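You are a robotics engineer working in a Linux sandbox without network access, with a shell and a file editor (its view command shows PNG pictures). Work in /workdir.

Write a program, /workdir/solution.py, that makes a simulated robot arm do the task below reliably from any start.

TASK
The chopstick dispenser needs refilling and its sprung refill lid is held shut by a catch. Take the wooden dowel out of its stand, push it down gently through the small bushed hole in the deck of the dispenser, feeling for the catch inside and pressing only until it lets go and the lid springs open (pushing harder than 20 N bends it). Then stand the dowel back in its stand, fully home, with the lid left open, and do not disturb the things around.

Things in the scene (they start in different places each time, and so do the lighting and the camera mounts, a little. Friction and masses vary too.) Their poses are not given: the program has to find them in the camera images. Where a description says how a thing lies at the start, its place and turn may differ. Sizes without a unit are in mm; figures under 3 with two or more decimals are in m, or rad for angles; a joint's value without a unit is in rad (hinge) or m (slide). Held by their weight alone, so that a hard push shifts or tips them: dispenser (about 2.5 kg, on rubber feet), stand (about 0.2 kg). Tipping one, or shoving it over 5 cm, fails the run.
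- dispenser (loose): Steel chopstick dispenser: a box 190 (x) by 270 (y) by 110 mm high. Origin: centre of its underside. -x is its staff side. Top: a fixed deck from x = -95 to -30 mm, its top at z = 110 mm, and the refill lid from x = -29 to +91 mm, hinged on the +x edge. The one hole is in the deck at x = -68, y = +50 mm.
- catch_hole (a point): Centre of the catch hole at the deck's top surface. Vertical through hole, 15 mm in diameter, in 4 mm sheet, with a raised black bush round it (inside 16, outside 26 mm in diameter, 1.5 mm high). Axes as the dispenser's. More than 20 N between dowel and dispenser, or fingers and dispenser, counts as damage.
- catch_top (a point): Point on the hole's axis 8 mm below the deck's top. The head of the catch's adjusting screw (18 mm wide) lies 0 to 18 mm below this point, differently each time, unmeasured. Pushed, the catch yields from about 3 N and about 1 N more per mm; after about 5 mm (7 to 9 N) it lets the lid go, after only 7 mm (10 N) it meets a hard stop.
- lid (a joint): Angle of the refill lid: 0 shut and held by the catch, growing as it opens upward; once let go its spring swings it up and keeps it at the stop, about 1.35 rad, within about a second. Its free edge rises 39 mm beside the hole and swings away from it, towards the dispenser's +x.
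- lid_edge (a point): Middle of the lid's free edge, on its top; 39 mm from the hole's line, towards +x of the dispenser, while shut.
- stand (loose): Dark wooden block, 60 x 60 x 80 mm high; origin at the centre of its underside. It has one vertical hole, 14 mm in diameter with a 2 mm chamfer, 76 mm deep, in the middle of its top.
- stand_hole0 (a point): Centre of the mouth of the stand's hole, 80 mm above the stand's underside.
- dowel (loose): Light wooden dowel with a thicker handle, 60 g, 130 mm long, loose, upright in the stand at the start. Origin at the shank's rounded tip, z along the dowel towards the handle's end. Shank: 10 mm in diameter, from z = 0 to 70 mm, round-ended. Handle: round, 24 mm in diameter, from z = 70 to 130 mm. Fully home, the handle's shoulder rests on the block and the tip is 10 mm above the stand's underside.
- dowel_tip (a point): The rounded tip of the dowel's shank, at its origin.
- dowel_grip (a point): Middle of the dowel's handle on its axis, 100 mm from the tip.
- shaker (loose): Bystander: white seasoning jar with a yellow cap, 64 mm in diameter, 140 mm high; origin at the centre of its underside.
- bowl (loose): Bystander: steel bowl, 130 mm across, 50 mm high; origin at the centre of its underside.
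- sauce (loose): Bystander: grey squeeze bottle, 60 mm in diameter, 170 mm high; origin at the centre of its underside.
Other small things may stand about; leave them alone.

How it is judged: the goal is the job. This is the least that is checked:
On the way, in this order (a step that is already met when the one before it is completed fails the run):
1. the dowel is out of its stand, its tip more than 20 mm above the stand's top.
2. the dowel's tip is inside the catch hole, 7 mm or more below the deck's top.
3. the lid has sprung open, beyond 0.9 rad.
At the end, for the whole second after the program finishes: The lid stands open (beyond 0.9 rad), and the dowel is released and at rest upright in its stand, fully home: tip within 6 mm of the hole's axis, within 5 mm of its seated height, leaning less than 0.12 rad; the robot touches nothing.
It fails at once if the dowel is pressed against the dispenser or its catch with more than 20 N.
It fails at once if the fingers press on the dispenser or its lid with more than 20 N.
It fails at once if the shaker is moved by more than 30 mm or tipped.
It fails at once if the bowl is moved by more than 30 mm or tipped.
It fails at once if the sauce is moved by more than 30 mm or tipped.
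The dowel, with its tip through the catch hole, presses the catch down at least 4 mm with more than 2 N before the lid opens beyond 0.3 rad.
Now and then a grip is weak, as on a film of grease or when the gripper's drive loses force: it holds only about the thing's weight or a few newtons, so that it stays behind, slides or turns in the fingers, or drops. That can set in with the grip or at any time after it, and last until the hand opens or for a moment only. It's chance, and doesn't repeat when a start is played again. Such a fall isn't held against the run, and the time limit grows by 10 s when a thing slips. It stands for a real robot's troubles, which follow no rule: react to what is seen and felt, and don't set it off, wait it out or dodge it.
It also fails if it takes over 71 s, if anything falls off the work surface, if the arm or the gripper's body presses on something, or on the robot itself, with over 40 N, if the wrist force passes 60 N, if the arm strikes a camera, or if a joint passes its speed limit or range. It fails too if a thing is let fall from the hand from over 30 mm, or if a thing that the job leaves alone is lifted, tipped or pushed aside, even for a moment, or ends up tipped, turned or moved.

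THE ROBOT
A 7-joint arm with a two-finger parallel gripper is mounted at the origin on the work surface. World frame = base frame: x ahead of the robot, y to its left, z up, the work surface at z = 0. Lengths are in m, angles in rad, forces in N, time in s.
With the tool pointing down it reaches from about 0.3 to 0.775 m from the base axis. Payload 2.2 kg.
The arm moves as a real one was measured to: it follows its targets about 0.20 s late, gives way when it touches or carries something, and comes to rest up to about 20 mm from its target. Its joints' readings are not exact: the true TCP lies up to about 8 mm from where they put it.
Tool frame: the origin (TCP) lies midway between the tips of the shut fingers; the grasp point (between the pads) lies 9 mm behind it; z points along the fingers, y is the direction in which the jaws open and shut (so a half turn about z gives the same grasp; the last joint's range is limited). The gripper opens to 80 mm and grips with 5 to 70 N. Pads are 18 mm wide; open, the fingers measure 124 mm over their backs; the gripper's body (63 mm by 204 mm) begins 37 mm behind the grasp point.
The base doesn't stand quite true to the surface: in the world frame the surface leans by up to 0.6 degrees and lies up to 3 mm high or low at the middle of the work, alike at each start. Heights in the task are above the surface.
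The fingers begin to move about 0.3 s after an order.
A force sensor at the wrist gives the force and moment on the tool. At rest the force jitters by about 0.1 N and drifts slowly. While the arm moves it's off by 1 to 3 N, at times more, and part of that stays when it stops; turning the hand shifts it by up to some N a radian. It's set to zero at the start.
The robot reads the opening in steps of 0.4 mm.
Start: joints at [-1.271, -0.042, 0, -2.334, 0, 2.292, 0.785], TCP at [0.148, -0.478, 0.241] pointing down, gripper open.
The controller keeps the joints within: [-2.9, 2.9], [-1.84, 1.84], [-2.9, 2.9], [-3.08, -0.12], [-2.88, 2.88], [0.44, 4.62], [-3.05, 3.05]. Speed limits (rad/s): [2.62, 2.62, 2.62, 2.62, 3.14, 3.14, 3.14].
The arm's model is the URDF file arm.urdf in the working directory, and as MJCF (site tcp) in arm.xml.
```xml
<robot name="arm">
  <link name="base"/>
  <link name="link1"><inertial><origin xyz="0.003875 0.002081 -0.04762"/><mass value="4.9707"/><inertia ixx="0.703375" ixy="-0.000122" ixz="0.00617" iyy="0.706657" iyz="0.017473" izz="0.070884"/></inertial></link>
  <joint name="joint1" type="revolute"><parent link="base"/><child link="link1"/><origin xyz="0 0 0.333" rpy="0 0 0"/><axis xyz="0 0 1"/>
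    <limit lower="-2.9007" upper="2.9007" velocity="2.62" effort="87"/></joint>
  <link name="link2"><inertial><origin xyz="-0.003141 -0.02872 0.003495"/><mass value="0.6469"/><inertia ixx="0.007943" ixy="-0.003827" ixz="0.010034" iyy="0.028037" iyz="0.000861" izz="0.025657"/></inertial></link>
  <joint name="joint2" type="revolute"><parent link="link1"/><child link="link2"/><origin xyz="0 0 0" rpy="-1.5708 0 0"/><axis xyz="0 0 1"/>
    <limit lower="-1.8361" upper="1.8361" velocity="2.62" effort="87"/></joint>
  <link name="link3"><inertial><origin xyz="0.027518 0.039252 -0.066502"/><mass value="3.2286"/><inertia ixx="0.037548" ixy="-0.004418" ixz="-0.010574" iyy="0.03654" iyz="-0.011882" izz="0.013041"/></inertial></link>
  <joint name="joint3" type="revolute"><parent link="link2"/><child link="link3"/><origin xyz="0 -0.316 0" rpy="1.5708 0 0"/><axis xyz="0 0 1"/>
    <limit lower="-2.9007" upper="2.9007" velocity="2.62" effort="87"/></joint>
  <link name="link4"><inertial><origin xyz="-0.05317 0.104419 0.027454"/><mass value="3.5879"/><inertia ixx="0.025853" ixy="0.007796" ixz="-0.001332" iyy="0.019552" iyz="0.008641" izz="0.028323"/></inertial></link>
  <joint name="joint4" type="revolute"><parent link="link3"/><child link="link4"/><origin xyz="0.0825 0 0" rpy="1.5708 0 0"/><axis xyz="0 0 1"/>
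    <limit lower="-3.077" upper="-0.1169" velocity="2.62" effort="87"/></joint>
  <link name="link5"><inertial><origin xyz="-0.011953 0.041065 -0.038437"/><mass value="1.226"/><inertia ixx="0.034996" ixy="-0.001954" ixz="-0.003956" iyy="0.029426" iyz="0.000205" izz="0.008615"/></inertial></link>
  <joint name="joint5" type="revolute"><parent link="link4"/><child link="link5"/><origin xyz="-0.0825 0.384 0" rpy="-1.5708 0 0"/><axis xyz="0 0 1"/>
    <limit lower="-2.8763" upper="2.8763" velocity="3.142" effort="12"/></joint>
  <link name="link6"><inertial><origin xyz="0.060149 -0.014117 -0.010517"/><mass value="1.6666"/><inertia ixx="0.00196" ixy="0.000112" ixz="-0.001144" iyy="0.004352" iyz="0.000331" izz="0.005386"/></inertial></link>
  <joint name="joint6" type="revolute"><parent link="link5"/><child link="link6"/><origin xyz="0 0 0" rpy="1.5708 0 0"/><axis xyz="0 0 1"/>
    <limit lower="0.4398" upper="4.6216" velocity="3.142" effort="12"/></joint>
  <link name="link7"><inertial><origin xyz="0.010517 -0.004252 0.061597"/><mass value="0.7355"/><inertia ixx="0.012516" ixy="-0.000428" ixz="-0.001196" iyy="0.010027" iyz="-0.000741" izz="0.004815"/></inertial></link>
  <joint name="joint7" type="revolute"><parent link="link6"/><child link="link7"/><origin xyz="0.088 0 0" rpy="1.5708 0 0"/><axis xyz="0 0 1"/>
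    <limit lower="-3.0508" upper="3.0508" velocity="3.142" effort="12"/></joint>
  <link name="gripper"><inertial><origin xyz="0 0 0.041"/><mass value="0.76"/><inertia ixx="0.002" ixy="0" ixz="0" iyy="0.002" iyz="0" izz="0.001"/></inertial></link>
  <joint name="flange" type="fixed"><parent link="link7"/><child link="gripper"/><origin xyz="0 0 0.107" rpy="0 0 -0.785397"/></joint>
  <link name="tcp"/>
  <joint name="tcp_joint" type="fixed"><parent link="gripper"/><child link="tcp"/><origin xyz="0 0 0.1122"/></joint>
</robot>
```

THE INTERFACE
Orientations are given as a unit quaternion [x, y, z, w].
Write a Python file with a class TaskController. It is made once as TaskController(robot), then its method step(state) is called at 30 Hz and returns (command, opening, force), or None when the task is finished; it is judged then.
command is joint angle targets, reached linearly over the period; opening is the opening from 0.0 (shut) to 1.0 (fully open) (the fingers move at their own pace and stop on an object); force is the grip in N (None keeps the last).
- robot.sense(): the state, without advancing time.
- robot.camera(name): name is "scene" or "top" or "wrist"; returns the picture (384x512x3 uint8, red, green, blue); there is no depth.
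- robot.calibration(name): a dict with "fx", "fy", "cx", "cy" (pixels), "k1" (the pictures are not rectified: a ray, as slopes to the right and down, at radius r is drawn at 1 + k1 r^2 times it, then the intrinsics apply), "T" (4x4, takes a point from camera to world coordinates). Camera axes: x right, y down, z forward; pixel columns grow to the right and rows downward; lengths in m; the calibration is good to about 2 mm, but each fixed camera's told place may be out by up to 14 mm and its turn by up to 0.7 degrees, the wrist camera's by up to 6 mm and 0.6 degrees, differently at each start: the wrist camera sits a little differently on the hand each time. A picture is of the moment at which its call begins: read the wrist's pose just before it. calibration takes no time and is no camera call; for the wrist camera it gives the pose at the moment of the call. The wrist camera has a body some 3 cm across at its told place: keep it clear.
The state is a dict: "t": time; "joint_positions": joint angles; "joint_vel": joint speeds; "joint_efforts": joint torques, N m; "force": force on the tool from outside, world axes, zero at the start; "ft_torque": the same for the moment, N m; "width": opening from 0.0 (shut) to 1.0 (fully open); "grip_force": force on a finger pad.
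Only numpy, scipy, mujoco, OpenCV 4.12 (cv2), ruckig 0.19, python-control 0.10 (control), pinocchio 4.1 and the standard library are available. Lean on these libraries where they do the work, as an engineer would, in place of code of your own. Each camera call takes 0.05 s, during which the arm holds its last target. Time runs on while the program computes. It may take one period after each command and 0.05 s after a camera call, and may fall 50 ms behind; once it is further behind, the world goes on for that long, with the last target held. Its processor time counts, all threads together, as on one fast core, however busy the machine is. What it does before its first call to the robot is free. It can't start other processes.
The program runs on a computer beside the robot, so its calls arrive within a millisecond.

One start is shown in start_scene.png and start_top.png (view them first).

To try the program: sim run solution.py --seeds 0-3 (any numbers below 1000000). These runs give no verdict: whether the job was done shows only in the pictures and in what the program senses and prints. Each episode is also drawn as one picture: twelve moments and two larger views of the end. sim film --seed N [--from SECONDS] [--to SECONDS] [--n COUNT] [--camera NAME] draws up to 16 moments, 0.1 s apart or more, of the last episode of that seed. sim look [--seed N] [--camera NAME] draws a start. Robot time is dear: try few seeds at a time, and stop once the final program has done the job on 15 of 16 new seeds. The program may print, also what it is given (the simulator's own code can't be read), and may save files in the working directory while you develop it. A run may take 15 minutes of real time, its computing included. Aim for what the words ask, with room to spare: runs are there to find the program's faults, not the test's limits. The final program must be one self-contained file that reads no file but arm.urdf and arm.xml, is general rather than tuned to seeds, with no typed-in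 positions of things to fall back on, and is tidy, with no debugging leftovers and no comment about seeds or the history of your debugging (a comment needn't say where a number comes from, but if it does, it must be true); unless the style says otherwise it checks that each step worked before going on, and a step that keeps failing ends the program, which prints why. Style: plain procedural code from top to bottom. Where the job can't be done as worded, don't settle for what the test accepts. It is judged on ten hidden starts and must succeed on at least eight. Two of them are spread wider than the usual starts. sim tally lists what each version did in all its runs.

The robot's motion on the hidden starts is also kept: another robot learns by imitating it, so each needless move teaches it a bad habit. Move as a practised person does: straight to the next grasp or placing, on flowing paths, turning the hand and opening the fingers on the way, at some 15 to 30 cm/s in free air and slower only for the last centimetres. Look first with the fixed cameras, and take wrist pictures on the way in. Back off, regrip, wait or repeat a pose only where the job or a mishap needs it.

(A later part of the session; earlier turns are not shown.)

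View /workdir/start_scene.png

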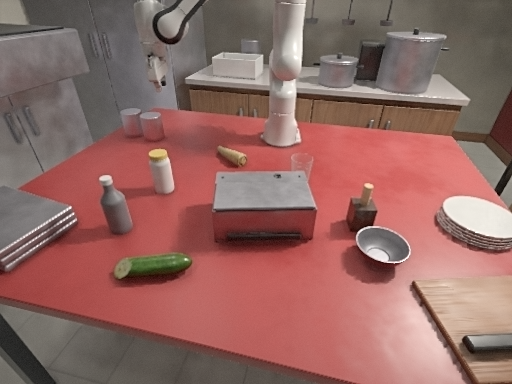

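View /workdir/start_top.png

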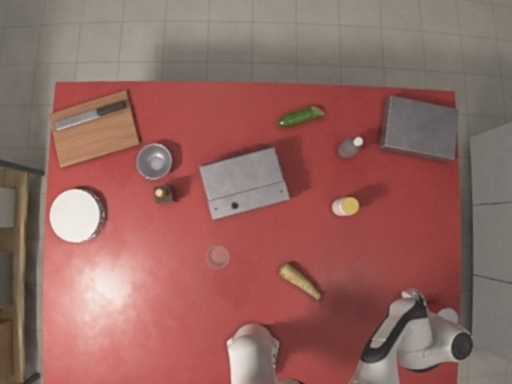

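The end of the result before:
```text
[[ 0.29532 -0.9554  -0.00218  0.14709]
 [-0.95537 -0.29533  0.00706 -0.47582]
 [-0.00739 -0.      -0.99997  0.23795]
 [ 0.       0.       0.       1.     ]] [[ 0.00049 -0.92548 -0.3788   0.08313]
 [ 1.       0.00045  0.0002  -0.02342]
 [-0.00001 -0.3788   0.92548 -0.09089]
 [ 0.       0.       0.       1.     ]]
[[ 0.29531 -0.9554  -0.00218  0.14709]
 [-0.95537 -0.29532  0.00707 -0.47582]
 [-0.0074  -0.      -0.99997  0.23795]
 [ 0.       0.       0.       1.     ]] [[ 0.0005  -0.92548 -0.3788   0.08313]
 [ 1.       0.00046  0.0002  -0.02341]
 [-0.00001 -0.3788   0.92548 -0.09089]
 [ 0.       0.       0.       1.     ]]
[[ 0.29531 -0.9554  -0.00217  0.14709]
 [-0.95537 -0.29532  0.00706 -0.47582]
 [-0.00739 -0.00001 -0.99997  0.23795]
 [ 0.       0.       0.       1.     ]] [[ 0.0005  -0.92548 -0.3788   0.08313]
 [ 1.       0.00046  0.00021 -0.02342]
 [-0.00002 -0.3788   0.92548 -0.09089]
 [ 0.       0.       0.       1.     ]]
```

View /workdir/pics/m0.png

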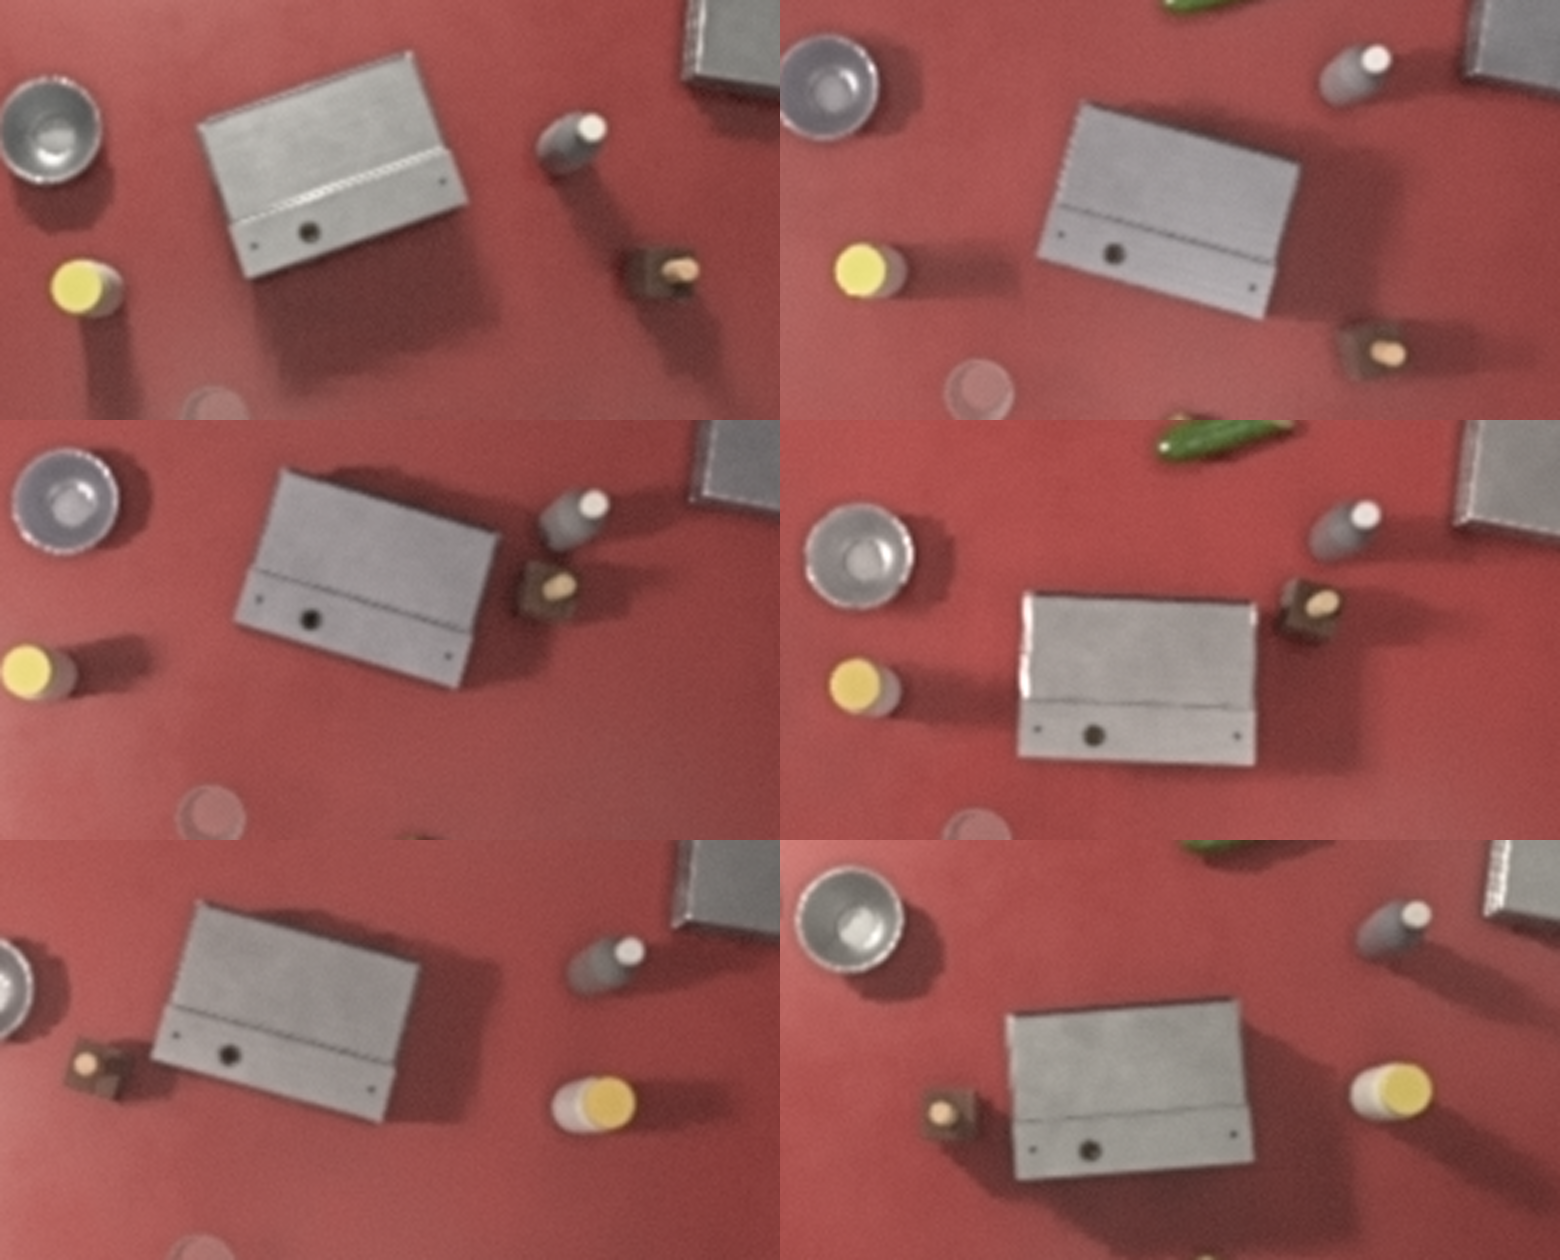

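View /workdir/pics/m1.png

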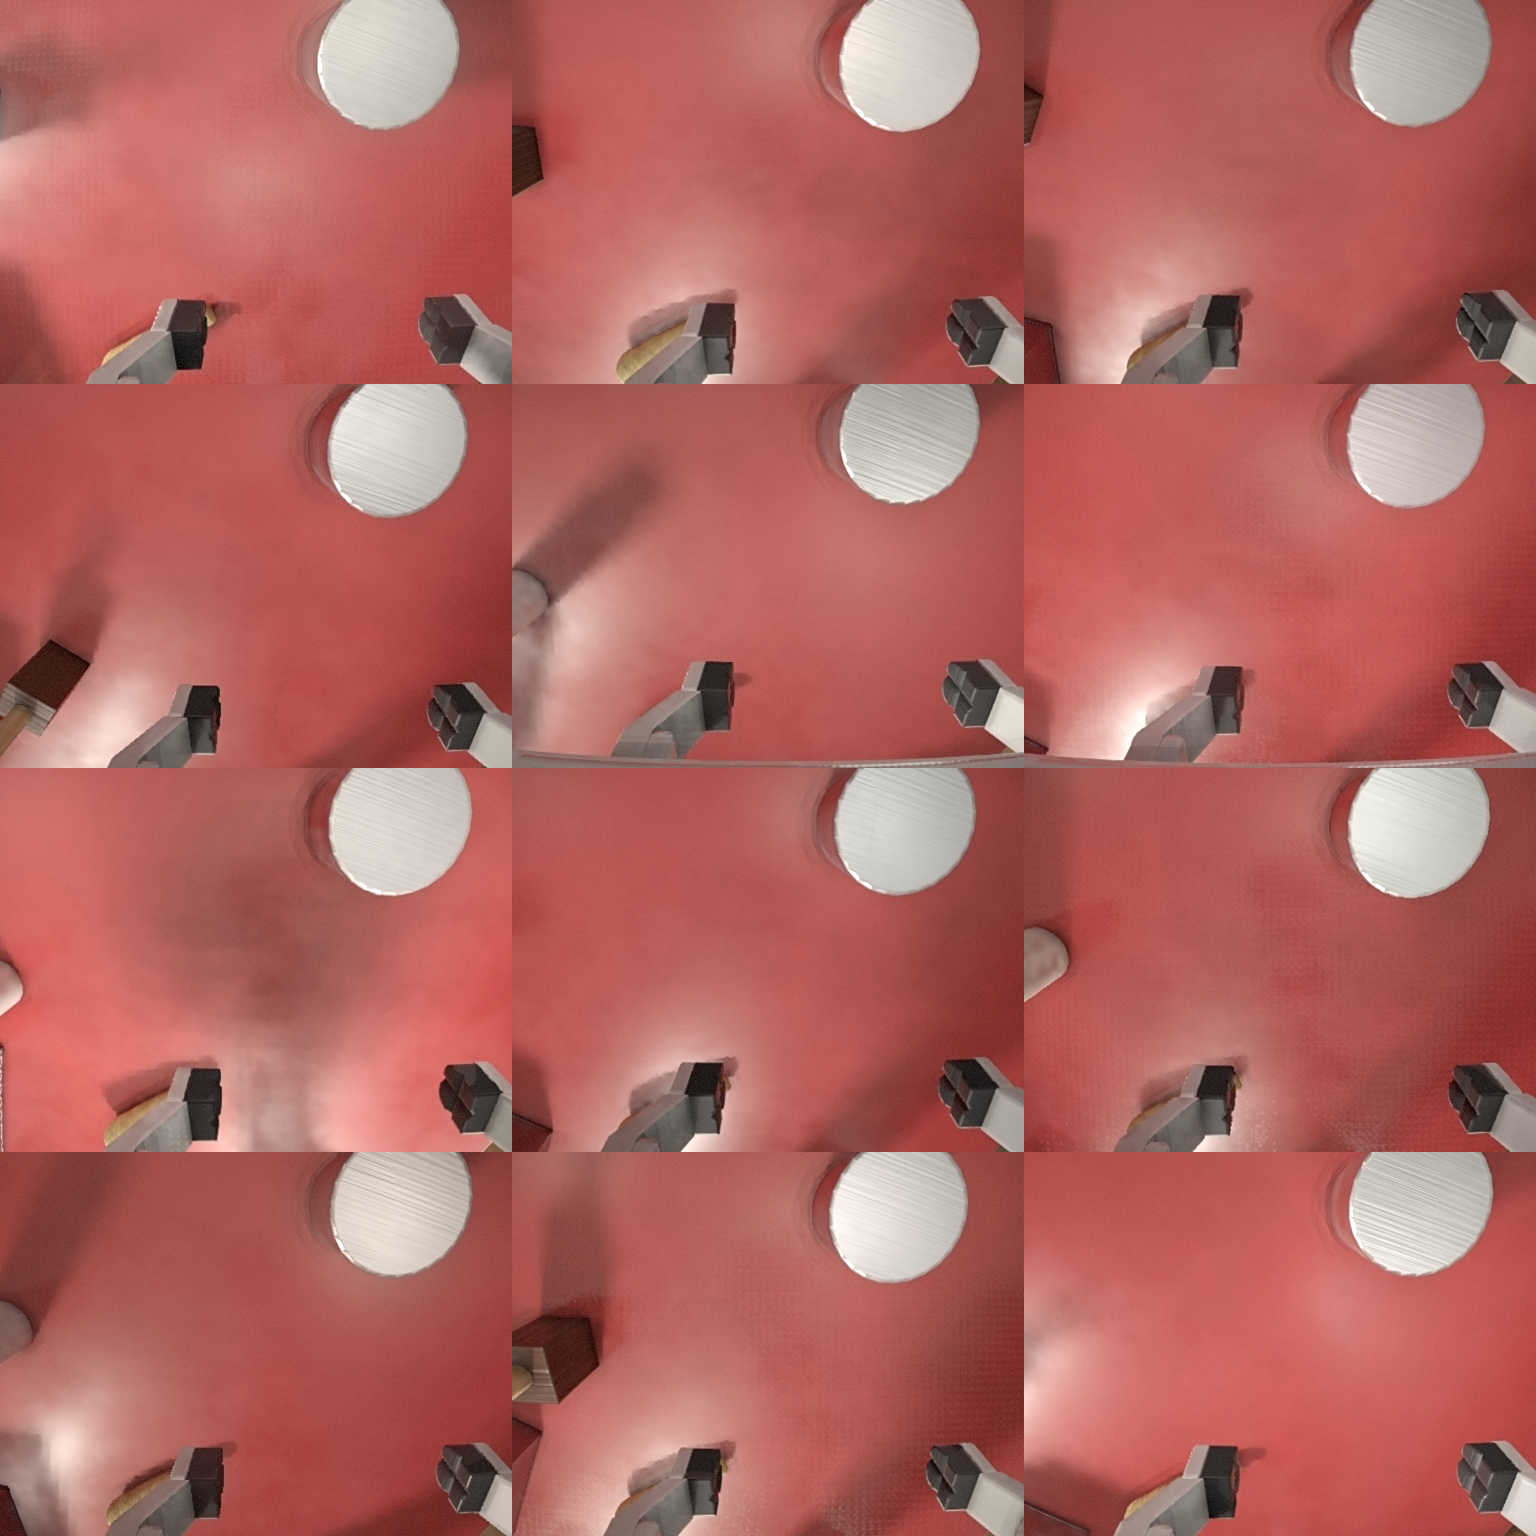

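```bash
cd /workdir; cat > dev/vis.py <<'E'
import cv2, numpy as np
DECK_Z=0.110; STAND_Z=0.080; HANDLE_TOP_Z=0.140
HOLE_IN_BOX=np.array([-0.068,0.050]); BOX_HALF=np.array([0.095,0.135])
CELL=0.003
MAP_X=np.arange(0.0,0.95,CELL); MAP_Y=np.arange(-0.78,0.78,CELL)
MAP_XY=np.stack(np.meshgrid(MAP_X,MAP_Y,indexing='ij'),-1).astype(np.float32)

def project(cal, points):
    T=cal['T']
    p=(points-T[:3,3])@T[:3,:3]
    ray=p[...,:2]/np.maximum(p[...,2:],1e-3)
    r2=np.minimum((ray**2).sum(-1,keepdims=True),2.0)
    return ray*(1+cal['k1']*r2)*[cal['fx'],cal['fy']]+[cal['cx'],cal['cy']]

def sample(image,pixels):
    px=np.asarray(pixels,np.float32)
    return cv2.remap(image,px.reshape(-1,px.shape[-2],2),None,cv2.INTER_LINEAR,borderMode=cv2.BORDER_REPLICATE).reshape(px.shape[:-1]+image.shape[2:])

def ramp(v,lo,hi): return np.clip((v-lo)/(hi-lo),0,1)
def turn2(a): return np.array([[np.cos(a),-np.sin(a)],[np.sin(a),np.cos(a)]])
def at_height(xy,z): return np.concatenate([xy,np.broadcast_to(z,np.shape(xy)[:-1])[...,None]],-1)
def colours(image):
    r,g,b=cv2.split(image.astype(np.float32)+1)
    return (r-g)/(r+g),(g-b)/(g+b),(r+g+b)/3

def plan_view(cal,layer,z):
    coarse=project(cal,at_height(MAP_XY,z))
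    return sample(layer,coarse)
def ring_mean(view,r0,r1):
    n=int(r1/CELL)+1
    d=np.hypot(*np.mgrid[-n:n+1,-n:n+1])*CELL
    k=((d>=r0)&(d<=r1)).astype(np.float32)
    return cv2.filter2D(view,-1,k/k.sum())
def peak(score):
    i=np.unravel_index(score.argmax(),score.shape)
    return MAP_XY[i].astype(float),float(score[i])

def survey(image,cal):
    red,yellow,light=colours(image)
    grey=ramp(red,.14,.07)*ramp(np.abs(yellow),.10,.06)*ramp(red,-.12,-.06)
    out={}
    g=plan_view(cal,grey,DECK_Z); l=plan_view(cal,light,DECK_Z)
    spot=(1-ring_mean(l,0,.009)/ring_mean(l,.017,.024))*ring_mean(g,.017,.024)
    u=np.linspace(-1,1,21); one=np.ones_like(u)
    rim=np.concatenate([np.c_[u,one],np.c_[u,-one],np.c_[one,u],np.c_[-one,u]])
    yaws=np.radians(np.arange(-180,180,1.))
    R=np.moveaxis(turn2(yaws),2,0)
    best=(0,)
    for _ in range(6):
        xy,s=peak(spot)
        spot[np.linalg.norm(MAP_XY-xy,axis=-1)<.03]=0
        f=[sample(grey,project(cal,at_height(xy+(rim*(BOX_HALF+m)-HOLE_IN_BOX)@R.transpose(0,2,1),DECK_Z))).mean(1) for m in (-.007,.007)]
        fit=f[0]-f[1]
        if fit.max()*s>best[0]: best=(fit.max()*s,xy,yaws[fit.argmax()],fit.max(),s)
    out['box']=best
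    wood=ramp(yellow,.04,.08)*ramp(red,.02,.06)*ramp(red,.24,.18)*ramp(light,70,110)
    dark=ramp(light,115,85)*ramp(red,.30,.20)*ramp(red,.0,.04)
    s=ring_mean(plan_view(cal,wood,HANDLE_TOP_Z),0,.012)*ring_mean(plan_view(cal,dark,STAND_Z),.016,.029)
    out['dowel']=peak(s); s[np.linalg.norm(MAP_XY-out['dowel'][0],axis=-1)<.04]=0; out['d2']=peak(s)
    cap=ramp(yellow,.12,.2)*ramp(red,.14,.09)*ramp(light,100,130)
    v=plan_view(cal,cap,.14)
    s=ring_mean(v,0,.027)-ring_mean(v,.035,.045)
    out['shaker']=peak(s); s[np.linalg.norm(MAP_XY-out['shaker'][0],axis=-1)<.06]=0; out['sh2']=peak(s)
    l=plan_view(cal,light,.17);g=plan_view(cal,grey,.10)
    s=ramp(1-ring_mean(l,.018,.026)/ring_mean(l,0,.011),0,.6)*ring_mean(g,0,.026)*(1-ring_mean(g,.045,.06))**2*ring_mean(plan_view(cal,grey,.17),0,.011)
    out['sauce']=peak(s); s[np.linalg.norm(MAP_XY-out['sauce'][0],axis=-1)<.06]=0; out['sa2']=peak(s)
    return out
E
cat > dev/t1.py <<'E'
import pickle,time,sys; sys.path.insert(0,'dev')
from vis import *
np.set_printoptions(precision=3,suppress=True)
for i in range(40):
    d=pickle.load(open(f'data/s{i:03d}.pkl','rb'));t=time.process_time()
    o=survey(d['top'],d['top_cal'])
    print(i,'%.2f'%(time.process_time()-t),o['box'][1],'%4.0f %.2f %.2f'%(np.degrees(o['box'][2]),*o['box'][3:]),*['| %s %.2f %.2f'%(o[k][0],o[k][1],o[k2][1]) for k,k2 in (('dowel','d2'),('shaker','sh2'),('sauce','sa2'))])
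E
OPENCV_FOR_THREADS_NUM=1 python3 dev/t1.py
```

```text
0 0.30 [0.525 0.033]   19 0.95 0.58 | [ 0.471 -0.381] 0.79 0.69 | [0.465 0.297] 0.94 0.36 | [ 0.63  -0.282] 0.85 0.28
1 0.21 [0.57  0.003]  -20 0.99 0.57 | [ 0.453 -0.369] 0.77 0.74 | [0.519 0.309] 0.92 0.34 | [ 0.693 -0.282] 0.82 0.17
2 0.21 [0.438 0.069]    3 0.99 0.67 | [ 0.465 -0.429] 0.74 0.72 | [0.447 0.318] 0.86 0.38 | [ 0.732 -0.321] 0.79 0.20
3 0.20 [0.537 0.072]  -16 0.98 0.55 | [ 0.387 -0.204] 0.79 0.66 | [0.489 0.348] 0.87 0.00 | [ 0.72  -0.303] 0.75 0.16
4 0.21 [0.537 0.021]   -9 0.98 0.58 | [0.477 0.183] 0.88 0.27 | [ 0.435 -0.285] 0.90 0.31 | [ 0.642 -0.318] 0.83 0.27
5 0.20 [0.513 0.174]  -18 0.87 0.62 | [ 0.531 -0.192] 0.78 0.71 | [0.489 0.321] 0.84 0.33 | [ 0.69  -0.324] 0.67 0.15
6 0.21 [ 0.495 -0.009]   -5 0.96 0.57 | [0.537 0.264] 0.63 0.63 | [ 0.453 -0.297] 0.89 0.32 | [ 0.678 -0.357] 0.78 0.24
7 0.21 [0.468 0.144]  -10 0.99 0.45 | [0.849 0.501] 0.68 0.68 | [0.42  0.297] 0.88 0.27 | [ 0.651 -0.363] 0.83 0.16
8 0.21 [ 0.531 -0.021]   11 1.00 0.62 | [0.444 0.21 ] 0.82 0.64 | [ 0.426 -0.342] 0.93 0.37 | [ 0.624 -0.354] 0.77 0.14
9 0.20 [0.468 0.132]   11 0.98 0.61 | [0.477 0.354] 0.72 0.48 | [ 0.456 -0.333] 0.68 0.32 | [ 0.732 -0.309] 0.63 0.21
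10 0.21 [ 0.486 -0.021]  -15 0.97 0.56 | [ 0.378 -0.342] 0.76 0.61 | [0.459 0.264] 0.92 0.29 | [ 0.708 -0.309] 0.82 0.16
11 0.20 [0.432 0.183]  -14 0.94 0.56 | [ 0.549 -0.213] 0.76 0.48 | [0.48  0.336] 0.93 0.25 | [ 0.714 -0.276] 0.73 0.22
12 0.22 [ 0.54  -0.003]  -19 0.97 0.63 | [0.411 0.27 ] 0.75 0.49 | [ 0.477 -0.339] 0.95 0.34 | [ 0.636 -0.327] 0.81 0.19
13 0.21 [0.543 0.051]  -10 1.00 0.59 | [ 0.537 -0.225] 0.82 0.23 | [0.453 0.306] 0.88 0.22 | [ 0.705 -0.333] 0.69 0.24
14 0.22 [0.456 0.105]   15 0.99 0.67 | [0.579 0.378] 0.46 0.20 | [ 0.48  -0.252] 0.89 0.33 | [ 0.687 -0.3  ] 0.85 0.30
15 0.20 [0.555 0.009]   -7 0.99 0.66 | [ 0.489 -0.387] 0.80 0.34 | [0.489 0.285] 0.91 0.28 | [ 0.627 -0.297] 0.83 0.15
16 0.21 [0.477 0.072]   -5 0.91 0.51 | [0.837 0.525] 0.61 0.61 | [ 0.477 -0.297] 0.89 0.24 | [ 0.63  -0.279] 0.79 0.20
17 0.21 [0.501 0.036]  -19 0.96 0.57 | [0.417 0.264] 0.71 0.27 | [ 0.453 -0.318] 0.92 0.26 | [ 0.693 -0.327] 0.64 0.24
18 0.22 [0.462 0.072]  -17 0.96 0.71 | [0.495 0.402] 0.62 0.40 | [ 0.492 -0.321] 0.93 0.13 | [ 0.654 -0.339] 0.81 0.19
19 0.20 [0.531 0.081]    1 0.98 0.62 | [0.372 0.249] 0.75 0.67 | [ 0.468 -0.318] 0.85 0.21 | [ 0.711 -0.366] 0.64 0.18
20 0.23 [0.576 0.105]  -18 0.97 0.61 | [0.567 0.264] 0.59 0.53 | [ 0.51  -0.327] 0.84 0.35 | [ 0.678 -0.351] 0.79 0.15
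21 0.20 [0.528 0.036]  -17 0.97 0.56 | [0.471 0.234] 0.66 0.44 | [ 0.429 -0.273] 0.79 0.28 | [ 0.666 -0.291] 0.86 0.21
22 0.21 [ 0.483 -0.09 ]    5 0.99 0.61 | [0.84 0.54] 0.73 0.72 | [ 0.399 -0.291] 0.81 0.07 | [ 0.69  -0.342] 0.88 0.17
23 0.20 [0.552 0.009]  -17 0.97 0.66 | [ 0.594 -0.282] 0.80 0.59 | [0.489 0.33 ] 0.88 0.32 | [ 0.681 -0.309] 0.82 0.16
24 0.21 [0.456 0.111]    0 0.92 0.68 | [ 0.507 -0.312] 0.75 0.59 | [0.441 0.303] 0.88 0.27 | [ 0.642 -0.324] 0.80 0.17
25 0.21 [0.429 0.015]   -6 0.83 0.52 | [ 0.351 -0.264] 0.76 0.24 | [0.429 0.291] 0.77 0.10 | [ 0.684 -0.354] 0.61 0.16
26 0.21 [0.531 0.06 ]    8 0.90 0.62 | [0.477 0.288] 0.57 0.44 | [ 0.474 -0.333] 0.94 0.28 | [ 0.651 -0.285] 0.80 0.15
27 0.21 [0.444 0.12 ]   -7 1.00 0.62 | [ 0.444 -0.333] 0.72 0.69 | [0.516 0.324] 0.88 0.31 | [ 0.72  -0.402] 0.76 0.17
28 0.22 [0.459 0.168]  -18 1.00 0.66 | [ 0.567 -0.171] 0.84 0.72 | [0.411 0.294] 0.80 0.33 | [ 0.705 -0.3  ] 0.82 0.15
29 0.21 [0.426 0.039]   -9 0.97 0.65 | [ 0.396 -0.3  ] 0.78 0.65 | [0.453 0.255] 0.92 0.08 | [ 0.648 -0.291] 0.78 0.16
30 0.22 [0.462 0.   ]   -2 0.99 0.58 | [ 0.618 -0.264] 0.74 0.72 | [0.513 0.267] 0.85 0.30 | [ 0.717 -0.306] 0.72 0.18
31 0.21 [ 0.447 -0.024]    3 0.87 0.66 | [0.501 0.777] 0.65 0.64 | [ 0.465 -0.321] 0.92 0.27 | [ 0.702 -0.321] 0.74 0.21
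32 0.22 [0.561 0.165]   -8 0.97 0.61 | [0.852 0.537] 0.60 0.56 | [ 0.483 -0.276] 0.93 0.31 | [ 0.732 -0.366] 0.79 0.15
33 0.21 [0.477 0.078]  -10 0.99 0.62 | [ 0.516 -0.231] 0.82 0.60 | [0.495 0.327] 0.89 0.28 | [ 0.651 -0.288] 0.83 0.16
34 0.21 [0.468 0.021]    5 0.93 0.50 | [0.501 0.282] 0.70 0.68 | [ 0.507 -0.303] 0.84 0.23 | [ 0.702 -0.366] 0.66 0.20
35 0.20 [ 0.462 -0.072]   18 0.99 0.53 | [0.477 0.204] 0.70 0.38 | [ 0.531 -0.315] 0.92 0.25 | [ 0.69  -0.336] 0.73 0.11
36 0.21 [0.435 0.057]   -4 0.97 0.55 | [ 0.435 -0.246] 0.77 0.58 | [0.489 0.276] 0.89 0.22 | [ 0.684 -0.357] 0.70 0.15
37 0.21 [0.558 0.12 ]    8 0.95 0.60 | [ 0.414 -0.252] 0.78 0.68 | [0.48  0.282] 0.92 0.16 | [ 0.66  -0.306] 0.86 0.21
38 0.22 [0.432 0.039]    5 0.94 0.56 | [0.468 0.21 ] 0.72 0.36 | [ 0.504 -0.315] 0.94 0.29 | [ 0.699 -0.321] 0.67 0.24
39 0.21 [ 0.546 -0.042]   -8 0.99 0.61 | [0.504 0.282] 0.66 0.59 | [ 0.504 -0.324] 0.74 0.26 | [ 0.705 -0.381] 0.76 0.18
```

```bash
cd /workdir; python3 - <<'E'
s=open('dev/vis.py').read()
s=s.replace("""    s=ring_mean(plan_view(cal,wood,HANDLE_TOP_Z),0,.012)*ring_mean(plan_view(cal,dark,STAND_Z),.016,.029)
""","""    table=ramp(red,.10,.2)*ramp(yellow,.08,.04)
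    dark=ramp(light,125,90)*ramp(red,.30,.20)*ramp(red,.0,.04)
    w=plan_view(cal,wood,HANDLE_TOP_Z)
    s=(ring_mean(w,0,.012)-ring_mean(w,.025,.05))*ring_mean(plan_view(cal,dark,STAND_Z),.016,.029)*ring_mean(plan_view(cal,table,STAND_Z),.05,.075)
""")
open('dev/vis.py','w').write(s)
E
python3 dev/t1.py | cut -d'|' -f2 | paste - - - -
```

```text
 [ 0.471 -0.384] 0.78 0.20 	 [ 0.453 -0.369] 0.75 0.26 	 [ 0.465 -0.426] 0.71 0.30 	 [ 0.387 -0.204] 0.77 0.22 
 [0.477 0.183] 0.89 0.20 	 [ 0.531 -0.192] 0.77 0.25 	 [0.537 0.264] 0.68 0.23 	 [ 0.501 -0.363] 0.65 0.30 
 [0.444 0.207] 0.83 0.29 	 [0.477 0.354] 0.72 0.19 	 [ 0.378 -0.336] 0.75 0.22 	 [ 0.549 -0.213] 0.78 0.27 
 [0.411 0.27 ] 0.76 0.25 	 [ 0.537 -0.225] 0.82 0.23 	 [0.579 0.378] 0.55 0.17 	 [ 0.489 -0.384] 0.79 0.21 
 [0.399 0.426] 0.28 0.26 	 [0.417 0.264] 0.72 0.17 	 [0.495 0.402] 0.69 0.16 	 [0.372 0.249] 0.81 0.27 
 [0.567 0.267] 0.68 0.19 	 [0.471 0.234] 0.75 0.30 	 [0.486 0.297] 0.65 0.28 	 [ 0.591 -0.276] 0.74 0.22 
 [ 0.507 -0.312] 0.75 0.22 	 [ 0.351 -0.264] 0.76 0.20 	 [0.477 0.288] 0.68 0.21 	 [ 0.444 -0.33 ] 0.72 0.32 
 [ 0.567 -0.171] 0.81 0.30 	 [ 0.396 -0.3  ] 0.75 0.26 	 [ 0.618 -0.264] 0.72 0.28 	 [0.459 0.306] 0.70 0.33 
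 [0.45  0.369] 0.39 0.20 	 [ 0.516 -0.231] 0.81 0.23 	 [0.501 0.279] 0.71 0.26 	 [0.477 0.201] 0.76 0.27 
 [ 0.435 -0.246] 0.77 0.25 	 [ 0.414 -0.252] 0.74 0.25 	 [0.468 0.207] 0.78 0.24 	 [0.504 0.282] 0.72 0.21
```

```bash
cd /workdir; cat > dev/m.py <<'E'
import pickle,cv2,numpy as np,sys
sys.path.insert(0,'dev')
from vis import *
ims=[]
np.set_printoptions(precision=2,suppress=True,linewidth=200)
for i,xy in ((16,(.399,.426)),(32,(.45,.369)),(14,(.579,.378)),(7,(.501,-.363))):
    d=pickle.load(open(f'data/s{i:03d}.pkl','rb'))
    u,v=project(d['top_cal'],np.r_[xy,.14]).astype(int)
    im=cv2.resize(d['top'][v-25:v+25,u-25:u+25],None,fx=7,fy=7,interpolation=cv2.INTER_NEAREST); ims.append(im)
    for c in colours(d['top']): print(c[v,u-14:u+18:2])
cv2.imwrite(f'pics/m0.png',np.hstack(ims)[...,::-1])
E
python3 dev/m.py
```

View /workdir/pics/m0.png

```text
[0.2  0.21 0.21 0.21 0.19 0.15 0.1  0.08 0.14 0.18 0.17 0.17 0.17 0.17 0.22 0.25]
[0.02 0.02 0.02 0.02 0.03 0.06 0.07 0.07 0.1  0.1  0.08 0.07 0.06 0.04 0.04 0.04]
[158.67 155.   151.   148.67 146.   145.33 180.   181.   111.    81.67  81.67  72.    72.67  78.67  69.33  65.67]
[0.2  0.2  0.22 0.22 0.22 0.17 0.09 0.08 0.07 0.12 0.14 0.17 0.16 0.17 0.22 0.26]
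[0.03 0.03 0.03 0.02 0.03 0.06 0.07 0.08 0.08 0.11 0.12 0.12 0.1  0.08 0.07 0.06]
[160.33 159.33 154.   150.67 143.33 142.   195.   192.   184.33 104.    73.67  48.    47.    49.    53.67  52.67]
[0.22 0.22 0.22 0.22 0.21 0.16 0.09 0.08 0.09 0.15 0.16 0.11 0.1  0.13 0.29 0.33]
[0.02 0.02 0.02 0.02 0.04 0.07 0.08 0.09 0.09 0.13 0.11 0.07 0.05 0.05 0.08 0.05]
[144.33 145.33 140.33 140.67 135.67 140.67 190.67 192.67 177.67  94.33  74.33  91.67 106.    95.33  50.33  50.67]
[0.19 0.18 0.17 0.18 0.14 0.1  0.1  0.1  0.11 0.12 0.2  0.34 0.36 0.37 0.38 0.36]
[0.08 0.08 0.1  0.12 0.12 0.09 0.1  0.1  0.11 0.09 0.09 0.06 0.02 0.02 0.01 0.02]
[ 79.    79.67  74.67  67.67  98.33 162.67 172.33 181.33 167.33 164.   111.    75.33  77.67  77.    75.67  79.  ]
```

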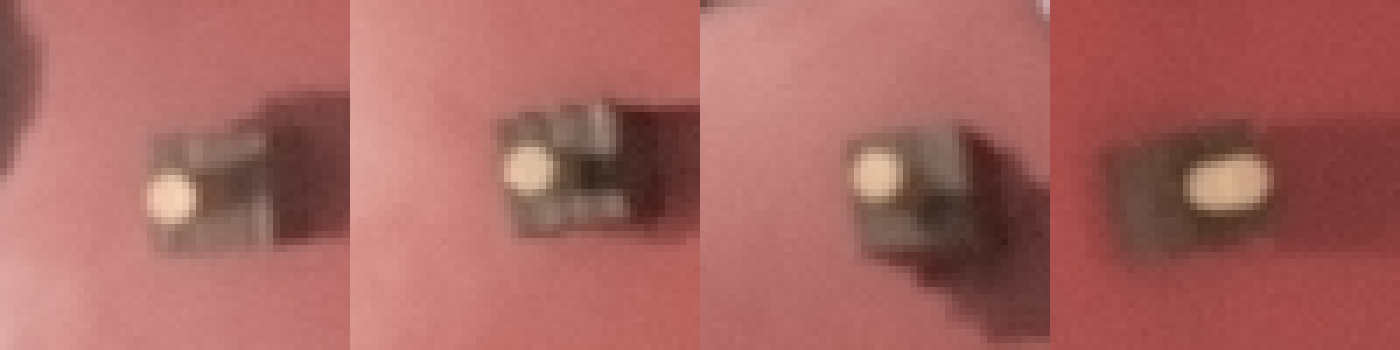

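```bash
cd /workdir; python3 - <<'E'
s=open('dev/vis.py').read()
a=s.index("    dark=ramp(light,125"); b=s.index("    out['dowel']")
s=s[:a]+"""    w=plan_view(cal,wood,HANDLE_TOP_Z)
    contrast=1-ring_mean(plan_view(cal,light,STAND_Z),.016,.029)/ring_mean(plan_view(cal,light,HANDLE_TOP_Z),0,.011)
    brown=ramp(red,.28,.20)*ramp(red,.02,.06)
    s=(ring_mean(w,0,.012)-ring_mean(w,.025,.05))*ramp(contrast,.1,.4)*ring_mean(plan_view(cal,brown,STAND_Z),.016,.029)*ring_mean(plan_view(cal,table,STAND_Z),.05,.075)
"""+s[b:]
open('dev/vis.py','w').write(s)
E
python3 dev/t1.py | cut -d'|' -f2 | paste - - - -
cat > dev/exp1.py <<'E'
import sys; sys.path.insert(0,'/workdir/dev')
from vis import *
import mujoco,pickle
from scipy.spatial.transform import Rotation as Rot
M=mujoco.MjModel.from_xml_path('arm.xml');D=mujoco.MjData(M)
def fk(q):
    D.qpos[:]=q;mujoco.mj_kinematics(M,D);mujoco.mj_comPos(M,D)
    J=np.zeros((6,7));mujoco.mj_jacSite(M,D,J[:3],J[3:],0)
    return D.site_xpos[0].copy(),D.site_xmat[0].reshape(3,3).copy(),J
def down(y): return np.array([[np.cos(y),np.sin(y),0],[np.sin(y),-np.cos(y),0],[0,0,-1]])
def ik(p,R,q):
    q=q.copy()
    for _ in range(20):
        p0,R0,J=fk(q); e=np.r_[p-p0,Rot.from_matrix(R@R0.T).as_rotvec()]
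        if np.abs(e).max()<1e-5: break
        J[:,2]=0
        q+=np.linalg.lstsq(J,e,rcond=1e-4)[0]
    return q
class TaskController:
    def __init__(s,r): s.r=r; s.log=[]; s.pics=[]; s.g=s.run()
    def step(s,st):
        s.st=st
        try: q=next(s.g)
        except StopIteration:
            pickle.dump((s.log,s.pics),open('data/exp1.pkl','wb')); return None
        s.log.append((st,q.copy())); return q,s.w,None
    def mv(s,p,y,T,wait=1.):
        p=np.array(p);n=int(T*30)
        for i in range(1,n+1):
            u=i/n;u=u**3*(10-15*u+6*u*u)
            s.q=ik(s.p+(p-s.p)*u,down(s.y+(y-s.y)*u),s.q); yield s.q
        s.p=p;s.y=y
        for i in range(int(wait*30)): yield s.q
    def pic(s):
        s.pics.append((s.r.sense(),s.r.calibration('wrist'),s.r.camera('wrist')))
    def run(s):
        s.w=1.
        o=survey(s.r.camera('top'),s.r.calibration('top'))
        s.q=s.st['joint_positions'].copy(); s.p,R,_=fk(s.q); s.y=np.arctan2(R[1,0],R[0,0])
        d=o['dowel'][0];h=o['box'][1]
        yield s.q
        yield from s.mv([*d,.26],-.6,2.); s.pic()
        yield from s.mv([*d,.19],-.6,1.); s.pic()
        yield from s.mv([*d,.28],-.6,1.)
        s.w=.3
        yield from s.mv([*h,.28],o['box'][2],2.); s.pic()
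        yield from s.mv([*h,.21],o['box'][2],1.); s.pic()
        for dp in ([.02,0,0],[-.02,0,0],[0,.02,0],[0,-.02,0],[0,0,-.02],[0,0,.02]):
            yield from s.mv(s.p+dp,s.y,1.5,.4)
        s.pic()
E
sim run dev/exp1.py --seeds 1
cat > dev/a1.py <<'E'
import sys; sys.path.insert(0,'dev')
from exp1 import *
import matplotlib; matplotlib.use('Agg'); import matplotlib.pyplot as plt
log,pics=pickle.load(open('data/exp1.pkl','rb'))
t=np.array([l[0]['t'] for l in log]);g=lambda k:np.array([l[0][k] for l in log])
q=g('joint_positions');c=np.array([l[1] for l in log])
f,a=plt.subplots(5,2,figsize=(18,14));a=a.ravel()
for j in range(7): a[j].plot(t,c[:,j]-q[:,j]);a[j].plot(t,g('joint_vel')[:,j]*.2);a[j].grid();a[j].set_ylim(-.06,.06)
P=np.array([fk(x)[0] for x in q]);C=np.array([fk(x)[0] for x in c])
a[7].plot(t,(C-P)*1e3);a[7].set_ylim(-30,30);a[7].grid();a[8].plot(t,g('force'));a[9].plot(t[t>11],(P-P[-1])[t>11]*1e3);a[9].plot(t[t>11],(C-P[-1])[t>11]*1e3,'--')
plt.tight_layout();plt.savefig('pics/m0.png',dpi=90)
cv2.imwrite('pics/m1.png',np.vstack([np.hstack([p[2] for p in pics[k:k+2]]) for k in (0,2)])[...,::-1])
E
python3 dev/a1.py
```

View /workdir/pics/m0.png

View /workdir/pics/m1.png

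```text
 [ 0.471 -0.387] 0.95 0.29 	 [ 0.453 -0.369] 0.94 0.30 	 [ 0.465 -0.426] 0.90 0.27 	 [ 0.39  -0.198] 0.91 0.23 
 [0.477 0.18 ] 0.95 0.28 	 [ 0.528 -0.189] 0.93 0.24 	 [0.534 0.261] 0.93 0.29 	 [ 0.501 -0.363] 0.82 0.28 
 [0.441 0.204] 0.92 0.26 	 [0.477 0.351] 0.90 0.27 	 [ 0.378 -0.333] 0.96 0.29 	 [ 0.549 -0.21 ] 0.91 0.36 
 [0.411 0.267] 0.92 0.27 	 [ 0.537 -0.222] 0.96 0.28 	 [0.582 0.381] 0.88 0.29 	 [ 0.489 -0.387] 0.97 0.30 
 [0.393 0.429] 0.58 0.27 	 [0.417 0.264] 0.81 0.23 	 [0.495 0.405] 0.88 0.29 	 [0.372 0.246] 0.95 0.24 
 [0.564 0.264] 0.91 0.30 	 [0.471 0.231] 0.92 0.31 	 [0.483 0.3  ] 0.90 0.22 	 [ 0.591 -0.276] 0.92 0.31 
 [ 0.507 -0.315] 0.90 0.29 	 [ 0.351 -0.261] 0.94 0.32 	 [0.477 0.285] 0.95 0.28 	 [ 0.444 -0.33 ] 0.79 0.29 
 [ 0.564 -0.165] 0.95 0.32 	 [ 0.396 -0.291] 0.93 0.17 	 [ 0.618 -0.264] 0.91 0.25 	 [0.459 0.306] 0.81 0.25 
 [0.456 0.372] 0.76 0.27 	 [ 0.516 -0.225] 0.97 0.27 	 [0.501 0.279] 0.83 0.25 	 [0.477 0.198] 0.89 0.28 
 [ 0.435 -0.246] 0.94 0.25 	 [ 0.414 -0.243] 0.92 0.22 	 [0.468 0.204] 0.93 0.34 	 [0.504 0.279] 0.87 0.23 
seed 1: ran (25.27 s, 0.23 s of it while the program computed)
  peaks (forces smoothed over 0.04 s; joint_speed as a share of its limit): {'wrist_N': 1.08, 'joint_speed': 0.28}
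seed 1 drawn, picture: /workdir/pics/film_41_1.png
1 run
```

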